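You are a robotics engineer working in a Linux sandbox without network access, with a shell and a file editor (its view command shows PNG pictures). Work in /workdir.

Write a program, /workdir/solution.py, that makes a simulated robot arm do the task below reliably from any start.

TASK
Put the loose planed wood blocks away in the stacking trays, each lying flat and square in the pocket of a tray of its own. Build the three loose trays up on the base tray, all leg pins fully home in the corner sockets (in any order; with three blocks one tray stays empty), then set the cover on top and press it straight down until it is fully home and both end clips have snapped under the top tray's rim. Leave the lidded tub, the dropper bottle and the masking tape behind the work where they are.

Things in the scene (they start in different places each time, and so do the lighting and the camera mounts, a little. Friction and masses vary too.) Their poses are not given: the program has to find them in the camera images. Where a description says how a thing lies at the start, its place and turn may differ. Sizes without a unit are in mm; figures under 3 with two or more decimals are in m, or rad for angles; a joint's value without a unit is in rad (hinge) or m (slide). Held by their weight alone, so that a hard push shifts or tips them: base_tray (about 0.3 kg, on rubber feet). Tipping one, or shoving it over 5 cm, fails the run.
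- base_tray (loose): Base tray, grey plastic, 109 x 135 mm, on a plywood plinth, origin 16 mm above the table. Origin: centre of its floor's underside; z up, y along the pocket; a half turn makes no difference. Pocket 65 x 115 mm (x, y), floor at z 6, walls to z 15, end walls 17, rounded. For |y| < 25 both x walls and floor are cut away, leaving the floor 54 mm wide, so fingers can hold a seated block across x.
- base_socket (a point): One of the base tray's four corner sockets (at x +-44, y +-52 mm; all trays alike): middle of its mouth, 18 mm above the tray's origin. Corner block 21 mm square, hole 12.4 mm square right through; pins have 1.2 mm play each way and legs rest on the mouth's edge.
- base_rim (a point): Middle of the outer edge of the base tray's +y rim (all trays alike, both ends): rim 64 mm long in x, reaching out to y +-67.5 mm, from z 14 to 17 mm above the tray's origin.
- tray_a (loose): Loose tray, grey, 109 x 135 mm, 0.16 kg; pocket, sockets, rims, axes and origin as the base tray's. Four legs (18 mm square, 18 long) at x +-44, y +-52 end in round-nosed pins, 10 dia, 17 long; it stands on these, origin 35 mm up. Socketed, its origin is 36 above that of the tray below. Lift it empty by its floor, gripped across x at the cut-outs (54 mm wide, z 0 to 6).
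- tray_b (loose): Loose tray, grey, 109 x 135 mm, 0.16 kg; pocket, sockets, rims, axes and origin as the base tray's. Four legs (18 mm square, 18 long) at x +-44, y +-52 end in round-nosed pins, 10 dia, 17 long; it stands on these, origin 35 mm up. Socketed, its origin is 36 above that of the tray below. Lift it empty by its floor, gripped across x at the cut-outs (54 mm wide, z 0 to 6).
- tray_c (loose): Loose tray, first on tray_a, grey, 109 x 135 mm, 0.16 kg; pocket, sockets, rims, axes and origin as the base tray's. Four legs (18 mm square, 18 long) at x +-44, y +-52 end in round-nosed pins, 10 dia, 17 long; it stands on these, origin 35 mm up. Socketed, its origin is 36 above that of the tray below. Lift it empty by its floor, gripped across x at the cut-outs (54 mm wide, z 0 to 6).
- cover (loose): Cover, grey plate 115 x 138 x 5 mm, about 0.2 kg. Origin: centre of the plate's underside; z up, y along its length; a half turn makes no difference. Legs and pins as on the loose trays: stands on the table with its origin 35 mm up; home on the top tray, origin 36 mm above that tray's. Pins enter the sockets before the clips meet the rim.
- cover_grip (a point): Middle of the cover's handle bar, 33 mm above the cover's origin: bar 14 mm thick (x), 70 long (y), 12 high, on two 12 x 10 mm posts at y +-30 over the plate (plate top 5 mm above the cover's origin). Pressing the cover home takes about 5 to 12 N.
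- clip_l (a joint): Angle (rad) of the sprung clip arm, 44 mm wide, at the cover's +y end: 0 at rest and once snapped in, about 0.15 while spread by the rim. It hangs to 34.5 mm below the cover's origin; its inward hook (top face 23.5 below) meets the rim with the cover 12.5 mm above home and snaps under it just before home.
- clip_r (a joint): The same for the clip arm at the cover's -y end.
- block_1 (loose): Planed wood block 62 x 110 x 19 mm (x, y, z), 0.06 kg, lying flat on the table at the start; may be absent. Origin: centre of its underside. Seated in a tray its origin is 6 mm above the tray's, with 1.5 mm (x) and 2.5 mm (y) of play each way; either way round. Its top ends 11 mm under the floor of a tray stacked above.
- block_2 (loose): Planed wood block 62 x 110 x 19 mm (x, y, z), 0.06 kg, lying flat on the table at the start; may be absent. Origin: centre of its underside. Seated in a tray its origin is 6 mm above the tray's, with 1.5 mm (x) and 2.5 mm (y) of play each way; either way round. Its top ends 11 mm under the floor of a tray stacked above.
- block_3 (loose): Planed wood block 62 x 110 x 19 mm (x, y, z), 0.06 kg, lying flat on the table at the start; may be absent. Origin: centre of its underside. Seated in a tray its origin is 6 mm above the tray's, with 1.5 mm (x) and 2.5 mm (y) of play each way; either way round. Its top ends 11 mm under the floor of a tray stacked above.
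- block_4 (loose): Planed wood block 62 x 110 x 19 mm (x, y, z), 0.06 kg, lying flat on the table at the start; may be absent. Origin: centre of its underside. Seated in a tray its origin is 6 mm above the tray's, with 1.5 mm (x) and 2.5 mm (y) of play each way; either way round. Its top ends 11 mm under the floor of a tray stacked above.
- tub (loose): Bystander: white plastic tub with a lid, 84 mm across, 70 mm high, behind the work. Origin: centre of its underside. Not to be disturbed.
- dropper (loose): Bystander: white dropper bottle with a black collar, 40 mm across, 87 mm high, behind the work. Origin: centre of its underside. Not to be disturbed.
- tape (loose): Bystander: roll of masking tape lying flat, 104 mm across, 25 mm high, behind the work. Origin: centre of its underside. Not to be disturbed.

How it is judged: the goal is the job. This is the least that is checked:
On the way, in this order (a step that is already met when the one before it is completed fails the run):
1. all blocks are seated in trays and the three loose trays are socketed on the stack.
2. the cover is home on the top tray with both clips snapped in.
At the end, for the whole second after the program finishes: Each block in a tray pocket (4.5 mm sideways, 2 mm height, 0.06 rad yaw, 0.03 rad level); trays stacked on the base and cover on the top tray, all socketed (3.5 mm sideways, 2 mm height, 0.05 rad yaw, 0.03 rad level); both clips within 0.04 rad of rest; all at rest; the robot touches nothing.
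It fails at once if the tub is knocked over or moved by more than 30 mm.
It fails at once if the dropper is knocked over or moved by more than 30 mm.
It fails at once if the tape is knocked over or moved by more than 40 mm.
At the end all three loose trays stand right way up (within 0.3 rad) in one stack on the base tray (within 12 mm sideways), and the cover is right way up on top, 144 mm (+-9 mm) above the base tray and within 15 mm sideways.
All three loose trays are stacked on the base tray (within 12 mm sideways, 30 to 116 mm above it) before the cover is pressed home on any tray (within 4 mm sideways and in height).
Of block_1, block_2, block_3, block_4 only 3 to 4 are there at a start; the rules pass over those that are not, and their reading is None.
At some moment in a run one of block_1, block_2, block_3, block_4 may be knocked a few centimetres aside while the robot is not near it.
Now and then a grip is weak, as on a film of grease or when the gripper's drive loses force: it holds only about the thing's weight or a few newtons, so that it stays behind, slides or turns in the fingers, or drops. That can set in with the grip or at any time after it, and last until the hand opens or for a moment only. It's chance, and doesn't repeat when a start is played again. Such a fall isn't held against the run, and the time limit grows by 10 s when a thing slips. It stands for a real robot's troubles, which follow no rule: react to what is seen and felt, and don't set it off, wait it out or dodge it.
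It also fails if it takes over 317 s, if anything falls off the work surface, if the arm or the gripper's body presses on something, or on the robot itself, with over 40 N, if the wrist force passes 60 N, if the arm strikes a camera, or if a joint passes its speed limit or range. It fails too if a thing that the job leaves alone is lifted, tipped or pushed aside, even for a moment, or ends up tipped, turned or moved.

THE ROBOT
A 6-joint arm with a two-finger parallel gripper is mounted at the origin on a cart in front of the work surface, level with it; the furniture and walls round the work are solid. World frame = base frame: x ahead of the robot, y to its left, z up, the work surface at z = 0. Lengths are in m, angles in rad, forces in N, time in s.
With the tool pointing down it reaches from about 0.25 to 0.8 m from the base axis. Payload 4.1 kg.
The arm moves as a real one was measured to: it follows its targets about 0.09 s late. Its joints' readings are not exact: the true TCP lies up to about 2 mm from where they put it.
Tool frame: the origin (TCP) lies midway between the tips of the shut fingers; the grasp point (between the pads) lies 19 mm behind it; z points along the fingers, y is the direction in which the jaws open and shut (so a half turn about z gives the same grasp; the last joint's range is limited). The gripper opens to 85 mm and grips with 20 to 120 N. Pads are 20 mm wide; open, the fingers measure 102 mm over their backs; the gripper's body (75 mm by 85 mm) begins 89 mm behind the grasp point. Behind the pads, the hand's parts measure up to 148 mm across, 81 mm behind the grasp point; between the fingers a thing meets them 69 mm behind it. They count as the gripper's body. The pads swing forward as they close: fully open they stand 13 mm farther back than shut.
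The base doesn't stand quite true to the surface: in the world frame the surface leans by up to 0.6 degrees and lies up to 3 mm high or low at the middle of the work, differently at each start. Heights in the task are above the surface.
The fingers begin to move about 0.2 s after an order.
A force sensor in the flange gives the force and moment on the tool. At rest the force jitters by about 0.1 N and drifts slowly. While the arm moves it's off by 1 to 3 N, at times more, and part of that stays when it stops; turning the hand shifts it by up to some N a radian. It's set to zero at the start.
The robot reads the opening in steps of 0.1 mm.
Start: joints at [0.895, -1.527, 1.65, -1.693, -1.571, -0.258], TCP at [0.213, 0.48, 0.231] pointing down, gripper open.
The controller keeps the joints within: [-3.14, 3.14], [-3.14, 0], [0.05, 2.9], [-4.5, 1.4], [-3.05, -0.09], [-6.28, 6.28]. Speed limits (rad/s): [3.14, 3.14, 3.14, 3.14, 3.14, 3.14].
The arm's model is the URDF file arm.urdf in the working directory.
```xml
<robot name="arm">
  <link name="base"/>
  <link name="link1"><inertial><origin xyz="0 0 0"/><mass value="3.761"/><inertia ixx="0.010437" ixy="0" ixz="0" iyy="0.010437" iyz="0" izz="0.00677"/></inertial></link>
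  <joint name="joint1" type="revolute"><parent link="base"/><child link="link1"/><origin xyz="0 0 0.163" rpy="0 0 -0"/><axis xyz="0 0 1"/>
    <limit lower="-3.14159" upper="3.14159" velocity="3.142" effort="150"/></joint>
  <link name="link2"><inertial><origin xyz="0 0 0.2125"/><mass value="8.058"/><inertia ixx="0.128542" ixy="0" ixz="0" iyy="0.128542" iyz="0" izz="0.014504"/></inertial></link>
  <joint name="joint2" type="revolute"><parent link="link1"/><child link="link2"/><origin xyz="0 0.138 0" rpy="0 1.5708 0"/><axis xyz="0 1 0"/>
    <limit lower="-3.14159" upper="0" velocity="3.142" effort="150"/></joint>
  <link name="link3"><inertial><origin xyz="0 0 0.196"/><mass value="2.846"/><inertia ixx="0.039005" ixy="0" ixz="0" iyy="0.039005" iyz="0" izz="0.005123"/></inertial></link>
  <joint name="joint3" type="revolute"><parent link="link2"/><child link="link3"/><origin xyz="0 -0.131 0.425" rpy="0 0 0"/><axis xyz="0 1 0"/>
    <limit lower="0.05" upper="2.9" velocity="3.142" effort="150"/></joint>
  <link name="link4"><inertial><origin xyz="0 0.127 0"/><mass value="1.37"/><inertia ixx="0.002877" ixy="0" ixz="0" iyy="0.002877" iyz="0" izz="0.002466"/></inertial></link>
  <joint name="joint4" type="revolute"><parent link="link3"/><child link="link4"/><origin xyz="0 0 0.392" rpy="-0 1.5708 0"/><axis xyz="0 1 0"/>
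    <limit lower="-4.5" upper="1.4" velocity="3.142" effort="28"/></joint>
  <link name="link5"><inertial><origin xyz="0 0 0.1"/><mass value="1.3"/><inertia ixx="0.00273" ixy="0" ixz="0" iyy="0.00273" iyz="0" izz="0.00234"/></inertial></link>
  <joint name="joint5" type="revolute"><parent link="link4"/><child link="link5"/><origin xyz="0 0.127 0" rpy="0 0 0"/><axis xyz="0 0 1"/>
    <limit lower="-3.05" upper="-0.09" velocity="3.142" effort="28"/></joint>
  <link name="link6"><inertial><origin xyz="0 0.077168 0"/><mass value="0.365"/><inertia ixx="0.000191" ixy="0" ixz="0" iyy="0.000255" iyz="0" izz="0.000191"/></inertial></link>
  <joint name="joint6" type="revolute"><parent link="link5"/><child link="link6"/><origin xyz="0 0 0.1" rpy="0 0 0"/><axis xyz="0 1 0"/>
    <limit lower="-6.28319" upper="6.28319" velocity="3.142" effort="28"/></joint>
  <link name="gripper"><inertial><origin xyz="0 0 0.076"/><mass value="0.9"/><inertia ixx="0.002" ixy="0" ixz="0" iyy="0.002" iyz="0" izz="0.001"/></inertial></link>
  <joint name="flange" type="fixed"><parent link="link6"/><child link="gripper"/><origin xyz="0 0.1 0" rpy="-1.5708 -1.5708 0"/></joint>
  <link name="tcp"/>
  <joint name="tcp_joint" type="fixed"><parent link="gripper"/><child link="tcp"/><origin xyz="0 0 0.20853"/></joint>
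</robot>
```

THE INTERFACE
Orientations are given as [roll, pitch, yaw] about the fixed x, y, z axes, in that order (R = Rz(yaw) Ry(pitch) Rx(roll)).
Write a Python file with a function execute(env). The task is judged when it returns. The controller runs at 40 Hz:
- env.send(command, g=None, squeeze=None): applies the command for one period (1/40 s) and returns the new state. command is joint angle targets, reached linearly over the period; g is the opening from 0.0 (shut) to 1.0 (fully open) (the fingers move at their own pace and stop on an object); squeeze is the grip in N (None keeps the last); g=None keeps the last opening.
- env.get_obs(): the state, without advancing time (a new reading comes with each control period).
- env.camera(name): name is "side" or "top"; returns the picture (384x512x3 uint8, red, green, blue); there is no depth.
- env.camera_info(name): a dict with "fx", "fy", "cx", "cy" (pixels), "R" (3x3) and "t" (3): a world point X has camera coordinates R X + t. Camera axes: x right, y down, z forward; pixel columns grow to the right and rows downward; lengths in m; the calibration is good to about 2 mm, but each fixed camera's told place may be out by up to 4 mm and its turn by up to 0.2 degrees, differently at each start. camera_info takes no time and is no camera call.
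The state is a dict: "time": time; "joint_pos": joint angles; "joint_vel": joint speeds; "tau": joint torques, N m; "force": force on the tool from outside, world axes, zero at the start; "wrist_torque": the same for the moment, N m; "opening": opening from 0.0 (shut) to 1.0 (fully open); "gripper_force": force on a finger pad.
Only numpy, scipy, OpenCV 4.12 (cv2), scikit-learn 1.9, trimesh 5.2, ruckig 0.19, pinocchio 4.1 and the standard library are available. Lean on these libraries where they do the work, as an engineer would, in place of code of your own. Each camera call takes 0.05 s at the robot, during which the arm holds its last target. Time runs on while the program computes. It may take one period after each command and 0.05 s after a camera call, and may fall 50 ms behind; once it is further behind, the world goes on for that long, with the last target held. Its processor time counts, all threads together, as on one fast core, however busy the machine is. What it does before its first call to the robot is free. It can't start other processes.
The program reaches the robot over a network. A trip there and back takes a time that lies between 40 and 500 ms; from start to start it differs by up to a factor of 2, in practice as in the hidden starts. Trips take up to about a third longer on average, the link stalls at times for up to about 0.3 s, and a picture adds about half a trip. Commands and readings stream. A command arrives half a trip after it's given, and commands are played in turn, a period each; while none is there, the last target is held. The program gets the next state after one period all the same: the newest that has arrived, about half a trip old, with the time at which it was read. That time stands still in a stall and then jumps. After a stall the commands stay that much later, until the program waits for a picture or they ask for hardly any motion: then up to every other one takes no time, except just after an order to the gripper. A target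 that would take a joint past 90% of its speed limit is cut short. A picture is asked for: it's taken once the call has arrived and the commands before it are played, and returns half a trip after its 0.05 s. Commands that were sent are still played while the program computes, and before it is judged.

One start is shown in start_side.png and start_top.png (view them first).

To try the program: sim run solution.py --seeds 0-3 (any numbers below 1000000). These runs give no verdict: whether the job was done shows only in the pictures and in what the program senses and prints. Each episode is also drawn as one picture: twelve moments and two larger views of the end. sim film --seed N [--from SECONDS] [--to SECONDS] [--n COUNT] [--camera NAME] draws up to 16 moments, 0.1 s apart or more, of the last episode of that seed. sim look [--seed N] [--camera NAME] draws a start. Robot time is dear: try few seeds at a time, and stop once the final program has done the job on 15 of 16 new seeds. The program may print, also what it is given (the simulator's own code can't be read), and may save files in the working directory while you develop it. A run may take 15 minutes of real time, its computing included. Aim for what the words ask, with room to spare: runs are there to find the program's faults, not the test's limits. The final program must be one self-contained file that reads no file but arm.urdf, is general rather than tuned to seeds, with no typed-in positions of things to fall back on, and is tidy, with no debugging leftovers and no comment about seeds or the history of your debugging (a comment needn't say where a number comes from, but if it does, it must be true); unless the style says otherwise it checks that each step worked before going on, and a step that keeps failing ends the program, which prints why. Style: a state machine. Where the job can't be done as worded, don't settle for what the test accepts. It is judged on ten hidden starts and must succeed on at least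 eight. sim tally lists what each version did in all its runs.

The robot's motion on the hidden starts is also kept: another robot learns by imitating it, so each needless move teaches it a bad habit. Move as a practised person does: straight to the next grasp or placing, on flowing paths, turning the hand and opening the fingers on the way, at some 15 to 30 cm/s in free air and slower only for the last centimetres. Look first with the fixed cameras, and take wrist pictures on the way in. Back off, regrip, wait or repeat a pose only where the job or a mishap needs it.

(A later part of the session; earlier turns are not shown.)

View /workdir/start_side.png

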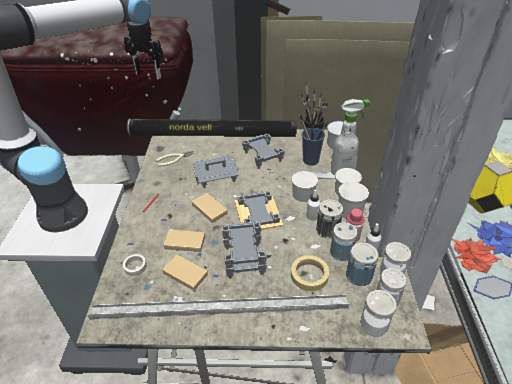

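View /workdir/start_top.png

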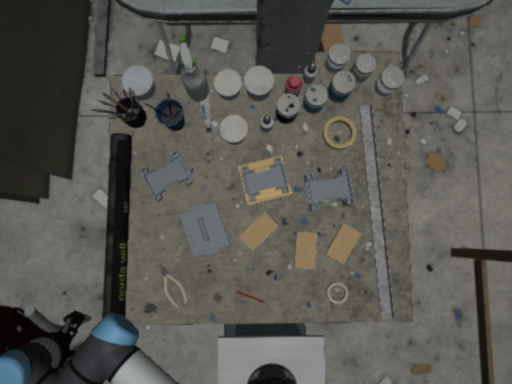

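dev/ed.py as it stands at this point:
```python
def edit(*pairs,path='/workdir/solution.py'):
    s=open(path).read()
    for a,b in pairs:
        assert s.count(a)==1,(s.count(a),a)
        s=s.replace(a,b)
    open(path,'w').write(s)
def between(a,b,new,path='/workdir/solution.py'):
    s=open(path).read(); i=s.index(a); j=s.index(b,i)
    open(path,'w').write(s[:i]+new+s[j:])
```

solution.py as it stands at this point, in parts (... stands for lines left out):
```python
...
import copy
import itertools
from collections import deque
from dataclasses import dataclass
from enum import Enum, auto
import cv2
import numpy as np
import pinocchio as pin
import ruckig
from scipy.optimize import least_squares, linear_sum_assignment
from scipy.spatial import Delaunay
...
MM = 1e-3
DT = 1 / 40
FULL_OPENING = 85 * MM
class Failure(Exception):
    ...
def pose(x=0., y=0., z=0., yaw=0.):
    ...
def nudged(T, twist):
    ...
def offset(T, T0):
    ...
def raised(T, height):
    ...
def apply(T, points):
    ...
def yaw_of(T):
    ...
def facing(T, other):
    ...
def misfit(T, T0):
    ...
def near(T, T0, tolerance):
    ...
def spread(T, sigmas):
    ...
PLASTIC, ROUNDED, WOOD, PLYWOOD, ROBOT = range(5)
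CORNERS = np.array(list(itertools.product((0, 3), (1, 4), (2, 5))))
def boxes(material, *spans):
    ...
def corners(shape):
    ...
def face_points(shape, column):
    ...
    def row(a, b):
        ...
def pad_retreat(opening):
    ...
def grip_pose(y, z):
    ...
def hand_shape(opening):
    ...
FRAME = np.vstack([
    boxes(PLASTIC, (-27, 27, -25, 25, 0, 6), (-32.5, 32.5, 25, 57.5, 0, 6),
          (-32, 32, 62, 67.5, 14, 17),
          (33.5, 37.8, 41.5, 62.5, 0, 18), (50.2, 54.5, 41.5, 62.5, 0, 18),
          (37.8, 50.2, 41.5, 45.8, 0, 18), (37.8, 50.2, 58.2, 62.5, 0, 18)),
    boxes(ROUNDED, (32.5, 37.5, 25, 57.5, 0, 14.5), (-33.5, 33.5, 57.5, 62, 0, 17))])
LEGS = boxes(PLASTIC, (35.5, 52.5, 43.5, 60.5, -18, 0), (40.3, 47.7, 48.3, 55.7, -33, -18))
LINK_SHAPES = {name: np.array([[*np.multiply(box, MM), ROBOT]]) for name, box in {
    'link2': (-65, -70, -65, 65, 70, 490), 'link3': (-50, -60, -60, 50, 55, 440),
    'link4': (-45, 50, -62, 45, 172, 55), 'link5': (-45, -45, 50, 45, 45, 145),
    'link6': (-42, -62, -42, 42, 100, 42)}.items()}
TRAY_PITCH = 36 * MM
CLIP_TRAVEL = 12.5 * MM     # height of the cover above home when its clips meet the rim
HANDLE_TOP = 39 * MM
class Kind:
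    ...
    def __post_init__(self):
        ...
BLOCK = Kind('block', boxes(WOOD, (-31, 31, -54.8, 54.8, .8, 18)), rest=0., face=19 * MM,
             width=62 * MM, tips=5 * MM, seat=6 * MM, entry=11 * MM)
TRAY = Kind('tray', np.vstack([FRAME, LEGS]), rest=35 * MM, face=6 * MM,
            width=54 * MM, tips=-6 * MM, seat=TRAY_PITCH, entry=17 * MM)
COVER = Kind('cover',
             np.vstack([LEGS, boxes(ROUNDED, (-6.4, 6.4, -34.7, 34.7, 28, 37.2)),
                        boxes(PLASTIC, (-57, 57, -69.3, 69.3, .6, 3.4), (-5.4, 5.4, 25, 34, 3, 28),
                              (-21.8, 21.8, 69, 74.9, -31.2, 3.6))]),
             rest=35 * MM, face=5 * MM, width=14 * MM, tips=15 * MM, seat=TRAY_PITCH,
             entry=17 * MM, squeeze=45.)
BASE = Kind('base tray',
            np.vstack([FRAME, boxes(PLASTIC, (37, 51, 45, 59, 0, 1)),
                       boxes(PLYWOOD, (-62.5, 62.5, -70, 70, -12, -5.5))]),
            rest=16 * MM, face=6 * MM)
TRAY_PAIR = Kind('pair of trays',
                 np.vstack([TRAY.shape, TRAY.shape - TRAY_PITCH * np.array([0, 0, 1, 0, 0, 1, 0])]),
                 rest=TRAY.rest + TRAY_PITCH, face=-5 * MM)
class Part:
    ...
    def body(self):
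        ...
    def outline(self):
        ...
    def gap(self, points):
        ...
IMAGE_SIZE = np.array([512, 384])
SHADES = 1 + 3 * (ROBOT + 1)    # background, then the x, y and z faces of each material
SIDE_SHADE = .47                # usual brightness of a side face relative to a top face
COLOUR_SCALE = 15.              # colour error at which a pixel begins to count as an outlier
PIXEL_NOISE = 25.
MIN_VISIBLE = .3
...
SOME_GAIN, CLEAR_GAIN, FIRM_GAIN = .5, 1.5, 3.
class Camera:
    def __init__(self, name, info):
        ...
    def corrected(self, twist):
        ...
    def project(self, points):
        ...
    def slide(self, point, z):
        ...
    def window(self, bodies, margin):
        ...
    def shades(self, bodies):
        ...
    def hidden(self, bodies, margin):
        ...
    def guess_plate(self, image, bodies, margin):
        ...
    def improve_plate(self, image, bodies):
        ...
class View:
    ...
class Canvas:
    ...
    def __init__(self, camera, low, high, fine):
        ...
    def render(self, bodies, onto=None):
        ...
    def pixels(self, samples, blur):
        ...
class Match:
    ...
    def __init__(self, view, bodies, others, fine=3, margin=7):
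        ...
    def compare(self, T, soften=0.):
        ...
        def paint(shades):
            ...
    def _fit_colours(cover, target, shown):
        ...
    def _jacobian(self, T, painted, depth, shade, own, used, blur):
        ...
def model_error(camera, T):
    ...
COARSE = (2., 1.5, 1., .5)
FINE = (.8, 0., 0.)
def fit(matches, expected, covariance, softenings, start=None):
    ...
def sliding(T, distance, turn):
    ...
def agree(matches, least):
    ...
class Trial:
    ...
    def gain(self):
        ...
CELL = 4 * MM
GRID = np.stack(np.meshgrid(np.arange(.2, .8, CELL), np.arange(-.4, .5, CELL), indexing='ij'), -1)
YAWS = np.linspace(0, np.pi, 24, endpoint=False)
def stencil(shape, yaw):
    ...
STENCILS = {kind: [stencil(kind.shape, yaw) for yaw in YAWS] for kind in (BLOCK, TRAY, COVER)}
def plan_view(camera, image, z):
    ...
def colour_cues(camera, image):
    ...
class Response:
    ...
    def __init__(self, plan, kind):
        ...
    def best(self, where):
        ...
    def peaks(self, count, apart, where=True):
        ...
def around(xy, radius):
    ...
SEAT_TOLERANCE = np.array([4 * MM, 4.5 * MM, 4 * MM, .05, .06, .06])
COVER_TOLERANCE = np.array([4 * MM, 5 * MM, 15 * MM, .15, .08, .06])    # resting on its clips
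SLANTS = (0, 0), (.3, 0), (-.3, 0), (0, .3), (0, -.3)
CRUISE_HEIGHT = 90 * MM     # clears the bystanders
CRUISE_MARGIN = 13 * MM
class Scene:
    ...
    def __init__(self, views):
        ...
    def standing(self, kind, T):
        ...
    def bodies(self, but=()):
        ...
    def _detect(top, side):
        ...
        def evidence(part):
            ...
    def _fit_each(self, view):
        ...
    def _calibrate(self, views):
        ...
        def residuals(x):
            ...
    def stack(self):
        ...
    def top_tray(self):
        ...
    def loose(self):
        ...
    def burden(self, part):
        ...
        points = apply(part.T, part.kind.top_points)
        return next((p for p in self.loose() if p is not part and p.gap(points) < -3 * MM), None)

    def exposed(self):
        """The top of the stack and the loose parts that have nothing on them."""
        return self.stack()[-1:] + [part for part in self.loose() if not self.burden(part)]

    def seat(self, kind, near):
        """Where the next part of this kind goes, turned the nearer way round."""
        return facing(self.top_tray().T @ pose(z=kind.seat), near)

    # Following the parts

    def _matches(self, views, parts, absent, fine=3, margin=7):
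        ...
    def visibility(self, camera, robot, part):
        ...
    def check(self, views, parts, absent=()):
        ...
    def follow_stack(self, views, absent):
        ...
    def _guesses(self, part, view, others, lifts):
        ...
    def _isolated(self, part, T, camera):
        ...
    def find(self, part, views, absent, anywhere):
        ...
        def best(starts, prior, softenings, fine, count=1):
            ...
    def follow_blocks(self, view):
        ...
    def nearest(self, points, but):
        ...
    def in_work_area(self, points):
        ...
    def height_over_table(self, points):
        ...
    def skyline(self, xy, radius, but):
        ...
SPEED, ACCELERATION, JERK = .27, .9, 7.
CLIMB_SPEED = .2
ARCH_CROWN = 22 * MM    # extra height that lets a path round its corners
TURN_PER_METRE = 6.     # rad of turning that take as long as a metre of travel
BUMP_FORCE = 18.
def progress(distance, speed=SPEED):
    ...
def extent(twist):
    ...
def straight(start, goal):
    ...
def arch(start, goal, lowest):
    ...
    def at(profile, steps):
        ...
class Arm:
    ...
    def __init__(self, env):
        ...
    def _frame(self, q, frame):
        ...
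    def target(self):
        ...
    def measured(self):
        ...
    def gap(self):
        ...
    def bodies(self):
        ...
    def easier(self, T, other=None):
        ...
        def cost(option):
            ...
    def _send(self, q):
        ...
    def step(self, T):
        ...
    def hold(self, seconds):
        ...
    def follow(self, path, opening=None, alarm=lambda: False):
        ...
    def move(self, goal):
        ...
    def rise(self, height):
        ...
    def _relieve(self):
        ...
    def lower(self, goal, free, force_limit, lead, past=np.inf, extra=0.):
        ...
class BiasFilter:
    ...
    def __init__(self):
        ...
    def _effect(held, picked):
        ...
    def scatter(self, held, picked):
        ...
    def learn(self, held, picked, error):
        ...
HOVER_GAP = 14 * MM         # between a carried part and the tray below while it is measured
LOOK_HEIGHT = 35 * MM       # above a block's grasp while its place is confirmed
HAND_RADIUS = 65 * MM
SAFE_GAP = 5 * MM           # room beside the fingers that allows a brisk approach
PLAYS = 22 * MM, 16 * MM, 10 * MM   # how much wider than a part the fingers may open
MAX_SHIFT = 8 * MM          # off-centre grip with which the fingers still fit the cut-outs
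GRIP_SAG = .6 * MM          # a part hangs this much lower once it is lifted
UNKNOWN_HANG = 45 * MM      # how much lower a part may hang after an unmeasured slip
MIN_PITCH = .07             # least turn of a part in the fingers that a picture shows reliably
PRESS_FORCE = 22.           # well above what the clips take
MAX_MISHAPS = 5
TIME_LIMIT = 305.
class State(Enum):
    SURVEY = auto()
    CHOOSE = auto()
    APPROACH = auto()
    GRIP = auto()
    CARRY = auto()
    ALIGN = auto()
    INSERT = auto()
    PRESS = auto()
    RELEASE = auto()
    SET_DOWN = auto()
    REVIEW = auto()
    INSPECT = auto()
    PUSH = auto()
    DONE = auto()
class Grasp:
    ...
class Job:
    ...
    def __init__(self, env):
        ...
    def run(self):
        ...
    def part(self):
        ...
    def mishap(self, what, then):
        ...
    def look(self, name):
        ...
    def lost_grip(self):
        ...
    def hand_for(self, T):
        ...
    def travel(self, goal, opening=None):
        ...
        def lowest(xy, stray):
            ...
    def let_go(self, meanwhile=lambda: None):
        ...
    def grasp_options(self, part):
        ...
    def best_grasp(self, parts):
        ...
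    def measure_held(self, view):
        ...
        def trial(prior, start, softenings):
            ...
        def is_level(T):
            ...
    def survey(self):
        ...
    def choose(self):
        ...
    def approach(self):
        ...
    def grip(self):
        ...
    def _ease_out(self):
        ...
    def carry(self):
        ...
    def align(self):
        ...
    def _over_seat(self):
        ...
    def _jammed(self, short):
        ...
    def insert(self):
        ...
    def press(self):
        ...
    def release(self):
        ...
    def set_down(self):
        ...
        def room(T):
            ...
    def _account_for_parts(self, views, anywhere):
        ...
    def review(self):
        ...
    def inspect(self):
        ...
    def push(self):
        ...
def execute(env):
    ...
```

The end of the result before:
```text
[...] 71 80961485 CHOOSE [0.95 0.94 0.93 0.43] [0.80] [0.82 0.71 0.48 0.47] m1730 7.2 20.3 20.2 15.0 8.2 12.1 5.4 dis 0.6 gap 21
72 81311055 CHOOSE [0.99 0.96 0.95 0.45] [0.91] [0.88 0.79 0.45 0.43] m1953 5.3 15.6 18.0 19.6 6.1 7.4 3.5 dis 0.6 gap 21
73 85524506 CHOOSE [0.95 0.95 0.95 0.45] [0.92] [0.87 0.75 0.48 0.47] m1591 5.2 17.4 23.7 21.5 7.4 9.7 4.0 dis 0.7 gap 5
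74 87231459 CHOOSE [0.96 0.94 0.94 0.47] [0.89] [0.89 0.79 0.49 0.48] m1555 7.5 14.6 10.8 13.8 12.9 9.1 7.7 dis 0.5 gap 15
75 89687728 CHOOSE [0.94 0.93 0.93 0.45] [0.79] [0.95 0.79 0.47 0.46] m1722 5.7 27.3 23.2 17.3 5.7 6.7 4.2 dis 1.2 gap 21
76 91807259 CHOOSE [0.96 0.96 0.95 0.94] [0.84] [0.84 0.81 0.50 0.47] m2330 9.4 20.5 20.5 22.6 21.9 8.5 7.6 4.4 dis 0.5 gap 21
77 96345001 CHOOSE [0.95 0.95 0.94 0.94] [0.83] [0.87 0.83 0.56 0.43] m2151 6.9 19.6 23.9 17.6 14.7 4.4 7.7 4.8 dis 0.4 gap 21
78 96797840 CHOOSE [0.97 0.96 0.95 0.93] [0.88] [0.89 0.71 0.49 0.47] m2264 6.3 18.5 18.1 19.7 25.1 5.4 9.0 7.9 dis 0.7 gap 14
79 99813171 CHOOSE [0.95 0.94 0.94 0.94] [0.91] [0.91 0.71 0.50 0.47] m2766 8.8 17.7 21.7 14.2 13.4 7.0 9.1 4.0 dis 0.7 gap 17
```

```bash
cd /workdir && python - <<'E'
import sys; sys.path.insert(0,'dev')
from ed import *
edit(("    def seat(self, kind, near):","    def seat(self, kind, like):"),
("turned the nearer way round.\"\"\"\n        return facing(self.top_tray().T @ pose(z=kind.seat), near)","turned to face the way of `like`.\"\"\"\n        return facing(self.top_tray().T @ pose(z=kind.seat), like)"))
E
cat dev/drop.py; cat dev/dbg.py; sim run dev/drop.py --seeds 19-20 2>&1 | tail -120
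```

```text
import sys; sys.path[:0]=['/workdir','/workdir/dev']
import numpy as np, dbg, solution as S
from rec import Rec
rng=np.random.default_rng()
class Drop(Rec):
    at=None; left=0
    def send(s,q,g=None,squeeze=None):
        if s.at is not None:
            j=s.job; d=np.linalg.norm(j.arm.target[:2,3]-j.scene.base.T[:2,3])
            if d<s.at: s.at=None; s.left=9; s.g=(j.arm.gap+.007)/.085; print('   INJECT at dist %.0f z %.0f'%(d*1e3,j.arm.target[2,3]*1e3))
        if s.left: s.left-=1; g=s.g if s.left else 0.
        return super().send(q,g,squeeze)
def execute(env):
    env=Drop(env); n=[0]; done=set()
    def hook(job,state):
        env.job=job
        if state is S.State.CARRY and job.part not in done and n[0]<3 and rng.random()<.5:
            n[0]+=1; done.add(job.part); d=np.linalg.norm(job.part.T[:2,3]-job.scene.base.T[:2,3]); env.at=d*rng.uniform(.25,1.)
        elif state is not S.State.CARRY: env.at=None
    dbg.execute(env,hook,'drop')
import sys,time,traceback; sys.path[:0]=['/workdir','/workdir/dev']
import numpy as np, solution as S
from rec import Rec
np.set_printoptions(precision=1,suppress=True,linewidth=200)
OUT=[]
def note(s): OUT.append(s)
def signed(T,T0): return S.offset(np.linalg.inv(T0)@S.facing(T,T0),np.eye(4))*1e3
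oa=S.agree
def ag(ms,*a):
    if ms: note('%s%.1f'%(''.join(m.canvas.camera.name[0] for m in ms),sum(m.gain for m in ms)/(1e-9+sum(m.cost for m in ms))))
    return oa(ms,*a)
S.agree=ag
om=S.Job.measure_held
def mh(s,v):
    e=s.arm.target@s.in_hand; T=om(s,v)
    if T is not None: note('held%s bias%s'%(signed(T,e),s.arm.bias[:2]*1e3))
    return T
S.Job.measure_held=mh
ol=S.Arm.lower
def lo(s,goal,*a,**k):
    n=len(s.env.log); f0=s.state['force'].copy(); r=ol(s,goal,*a,**k)
    F=np.array([l[2]['force']-f0 for l in s.env.log[n:]]); s.env.f0=(f0,len(s.env.log))
    note('short=%s Fmax%s'%(r if r is None else round(r*1e3,1),F[abs(F).argmax(0),range(3)])); return r
S.Arm.lower=lo
og=S.Job.let_go
def lg(s,**k):
    og(s,**k)
    if hasattr(s.env,'f0') and k: note('seatF %.1f'%max(l[2]['force'][2]-s.env.f0[0][2] for l in s.env.log[s.env.f0[1]:]))
S.Job.let_go=lg
oc=S.Scene.check
def ck(s,views,parts,*a):
    parts=list(parts); B=[p.T for p in parts]; r=oc(s,views,parts,*a)
    for p,b in zip(parts,B):
        d=signed(p.T,b)
        if abs(d[:2]).max()>1 or abs(d[5])>15: note('<%s %s>'%(p.kind.name[:2],d[[0,1,5]]))
    return r
S.Scene.check=ck
of=S.fit
def ft(ms,e,*a,**k):
    T=of(ms,e,*a,**k); f=sys._getframe(1).f_code.co_name
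    if f=='inspect': note('insp%s'%signed(T,e))
    if f=='measure_held' and k: note('p%.0f'%signed(T,e)[3])
    return T
S.fit=ft
ofi=S.Scene.find
def fi(s,p,v,ab,any_):
    r=ofi(s,p,v,ab,any_); note('[find %s %s %s %s]'%(p.kind.name,'any' if any_ else 'flat',r,np.r_[p.T[:3,3],p.T[:2,2]]*1e3 if r else '')); return r
S.Scene.find=fi
QUIET=('choose','carry')
def execute(env,hook=None,tag='run',stop=12):
    n0=[0]
    env=env if isinstance(env,Rec) else Rec(env); job=S.Job(env); state=S.State.SURVEY
    try:
        while state is not S.State.DONE:
            if n0[0]>=stop: print('STOP'); return
            n0[0]+=state is S.State.REVIEW
            if hook: hook(job,state)
            t=time.process_time(); n=state.name.lower(); env.extra.setdefault('states',[]).append((n,len(env.log),len(env.pics)))
            if n in('review','align','inspect'): 
                import copy; env.extra.setdefault('rev',[]).append((n,[(p.kind.name,p.T) for p in job.scene.parts],job.scene.parts.index(job.part),len(env.pics),job.arm.bias.copy(),job.in_hand,job.picked_at,job.bias.covariance.copy(),job.arm.q))
            state=getattr(job,n)()
            if n=='choose' and state is S.State.APPROACH: print('--',job.part.kind.name,job.part.T[:3,3]*1e3,'gap %.0f'%(job.grasp.gap*1e3),'' if job.to_stack else 'PARK')
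            elif n not in QUIET and not(n in('approach','grip','release') and job.mishaps==0): print('%5.1f %s %s'%(job.arm.state['time'],n,' '.join(OUT)), '%.1f'%(job.arm.gap*1e3) if n=='grip' else '')
            OUT.clear()
            if n in('align','press','review','inspect'): env.save(tag,True)
        print('DONE')
    except S.Failure as f: print('FAIL',f,OUT)
    except Exception: traceback.print_exc(file=sys.stdout)
    finally: env.save(tag)
seed 19: ran (123.9 s, 14.32 s of it while the program computed)
  peaks (forces smoothed over 0.04 s; joint_speed as a share of its limit): {'wrist_N': 32.43, 'joint_speed': 0.47}
  printed:
      0.5 survey ts6.7 ts14.8 ts29.1 ts14.3 ts19.8 ts8.3 ts9.0 ts3.9 
    -- block [508.5 130.4  -0.6] gap 21 
      7.8 align s19.7 held[-2.2  0.  -0.   0.   0.8  2. ] bias[0. 0.] 
    file /workdir/data/drop_215107.pkl
      9.6 insert short=None Fmax[ 0.5  1.  -0.5] 
    -- tray [603.2 266.   71.6] gap 21 
       INJECT at dist 128 z 136
    13.7 s: the tray slipped out of the fingers
     19.2 review ts11.3 s6.7 ts0.5 ts10.3 ts9.1 s0.9 ts2.2 [find tray flat False ] ts14.9 ts14.5 ts0.7 ts8.3 ts9.2 ts0.7 ts15.2 [find tray any True [661.1 112.3  47.9 137.7 120.4]] ts27.6 [find block any True [398.5   0.9  -1.7  -5.6  -4.4]] ts5.5 ts11.2 <bl [-1.4 -0.8  9.1]> 
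    -- tray [661.1 112.3  47.9] gap 6 
     29.9 approach short=None Fmax[0.8 1.1 1.1] 
     30.6 grip s11.0 s11.5 s4.0 s12.7 <bl [ 0.1  1.2 16. ]> 51.5
     32.0 align s12.6 held[ 0.2 -0.5 -0.  -0.1  0.4  0.1] bias[1.5 1.7] 
     34.1 insert short=None Fmax[-1.2 -1.1  0.9] 
     34.4 release s8.7 s6.5 s11.5 seatF 2.0 
    -- block [ 470.8 -101.9   -1.8] gap 11 
       INJECT at dist 213 z 100
    39.0 s: the block slipped out of the fingers
     44.3 review s9.9 ts19.1 ts8.8 ts9.2 t2.7 ts6.0 s5.1 [find block flat False ] ts14.9 ts27.6 ts7.6 ts9.0 ts6.5 ts5.7 ts26.7 [find block any True [544.8 -46.2   4.8 -85.6 -94.1]] ts6.7 ts10.3 
    -- block [544.8 -46.2   4.8] gap 11 
     54.3 approach s12.0 s17.7 s20.2 short=None Fmax[0.6 0.7 0.9] 
     55.0 grip s9.2 s11.9 59.7
     56.9 align s20.8 held[ 0.3 -1.8 -0.  -0.   0.1  1.5] bias[1.5 1.7] 
     58.8 insert short=None Fmax[-0.8  0.6 -0.5] 
     59.1 release s8.7 s11.8 seatF 0.3 
    -- tray [603.7 265.8  35.6] gap 62 
       INJECT at dist 71 z 136
    63.2 s: the tray slipped out of the fingers
     68.7 review ts11.7 ts20.8 s13.3 ts9.4 s1.1 ts1.5 [find tray flat False ] ts14.8 ts27.4 ts8.3 ts9.0 ts1.0 ts9.7 [find tray any True [651.9  64.1  88.3 -19.9  -8.7]] ts4.2 
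    -- tray [651.9  64.1  88.3] gap 12 
     79.2 approach short=None Fmax[-1.2  1.4 -1.6] 
     79.9 grip s11.7 s4.7 <tr [ 0.4 -1.7 -4.9]> s5.4 51.5
     81.0 align s10.8 held[ 0.5  0.4 -0.   0.   0.4  0.4] bias[1.5 1.7] 
     83.1 insert short=None Fmax[-0.9 -0.7  0.8] 
     83.4 release s9.2 s12.8 seatF 1.5 
    -- block [ 475.9 -213.5   -2.3] gap 67 
    88.0 s: the block slipped out of the fingers
     89.4 review ts34.9 ts8.7 t4.4 ts7.0 s12.8 [find block flat True [ 475.9 -213.5   -2.3   -5.6   -4.4]] ts7.0 ts10.7 
    -- block [ 475.9 -213.5   -2.3] gap 67 
     91.9 approach s10.3 
     92.6 grip s10.5 59.7
     94.9 align s24.8 held[ 0.4  0.6  0.   0.1  0.1 -0.2] bias[1.5 1.7] 
     96.8 insert short=None Fmax[ 0.7  0.9 -0.9] 
     97.1 release s13.1 seatF -0.1 
    -- tray [395.6 223.2  34.2] gap 113 
    102.2 align s10.5 held[-0.6  0.2 -0.   0.1  0.   1.7] bias[1.4 0.9] 
    104.3 insert short=None Fmax[ 0.6 -1.1  0.9] 
    -- block [398.5   0.4  -1.7] gap 100 
    110.0 align s24.4 held[-0.2 -0.6  0.   0.1 -0.1  0.2] bias[1.6 1.2] 
    111.9 insert short=None Fmax[ 0.7 -0.6  0.8] 
    -- cover [ 630.1 -159.4   33.8] gap 90 
    117.1 align s15.5 held[ 0.3  1.5 -0.   0.2  0.2  0.4] bias[1.4 0.8] 
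    120.9 press short=-0.4 Fmax[-10.2  -2.2  33.5] 
    122.3 inspect insp[ 0.7 -0.1  0.2  6.7 -3.2  0.5] s13.4 
    DONE
seed 20: stopped at 13.80 s: the force at the wrist passed 60 N (13.8 s, 2.12 s of it while the program computed)
  peaks (forces smoothed over 0.04 s; joint_speed as a share of its limit): {'wrist_N': 63.59, 'joint_speed': 0.43}
  printed:
      0.5 survey ts6.1 ts7.1 ts8.3 ts5.7 ts7.4 ts11.5 ts7.3 ts2.6 
    -- block [435.3 -17.3   0.6] gap 16 
    7.1 s: the block slipped out of the fingers
      8.8 review ts6.4 ts7.9 ts4.9 ts8.7 ts6.8 ts2.5 ts5.5 s4.5 [find block flat True [436.7 -23.1   0.6   2.6   6.2]] ts5.5 ts5.7 
    file /workdir/data/drop_215232.pkl
    -- block [436.7 -23.1   0.6] gap 20 
     11.2 approach s5.1 s4.0 s4.8 
     11.8 grip s6.8 s3.9 s5.0 59.7
       INJECT at dist 70 z 112
    13.5 s: the block slipped out of the fingers
seed 19 drawn, picture: /workdir/pics/film_109_19.png
seed 20 drawn, picture: /workdir/pics/film_109_20.png
2 run
```

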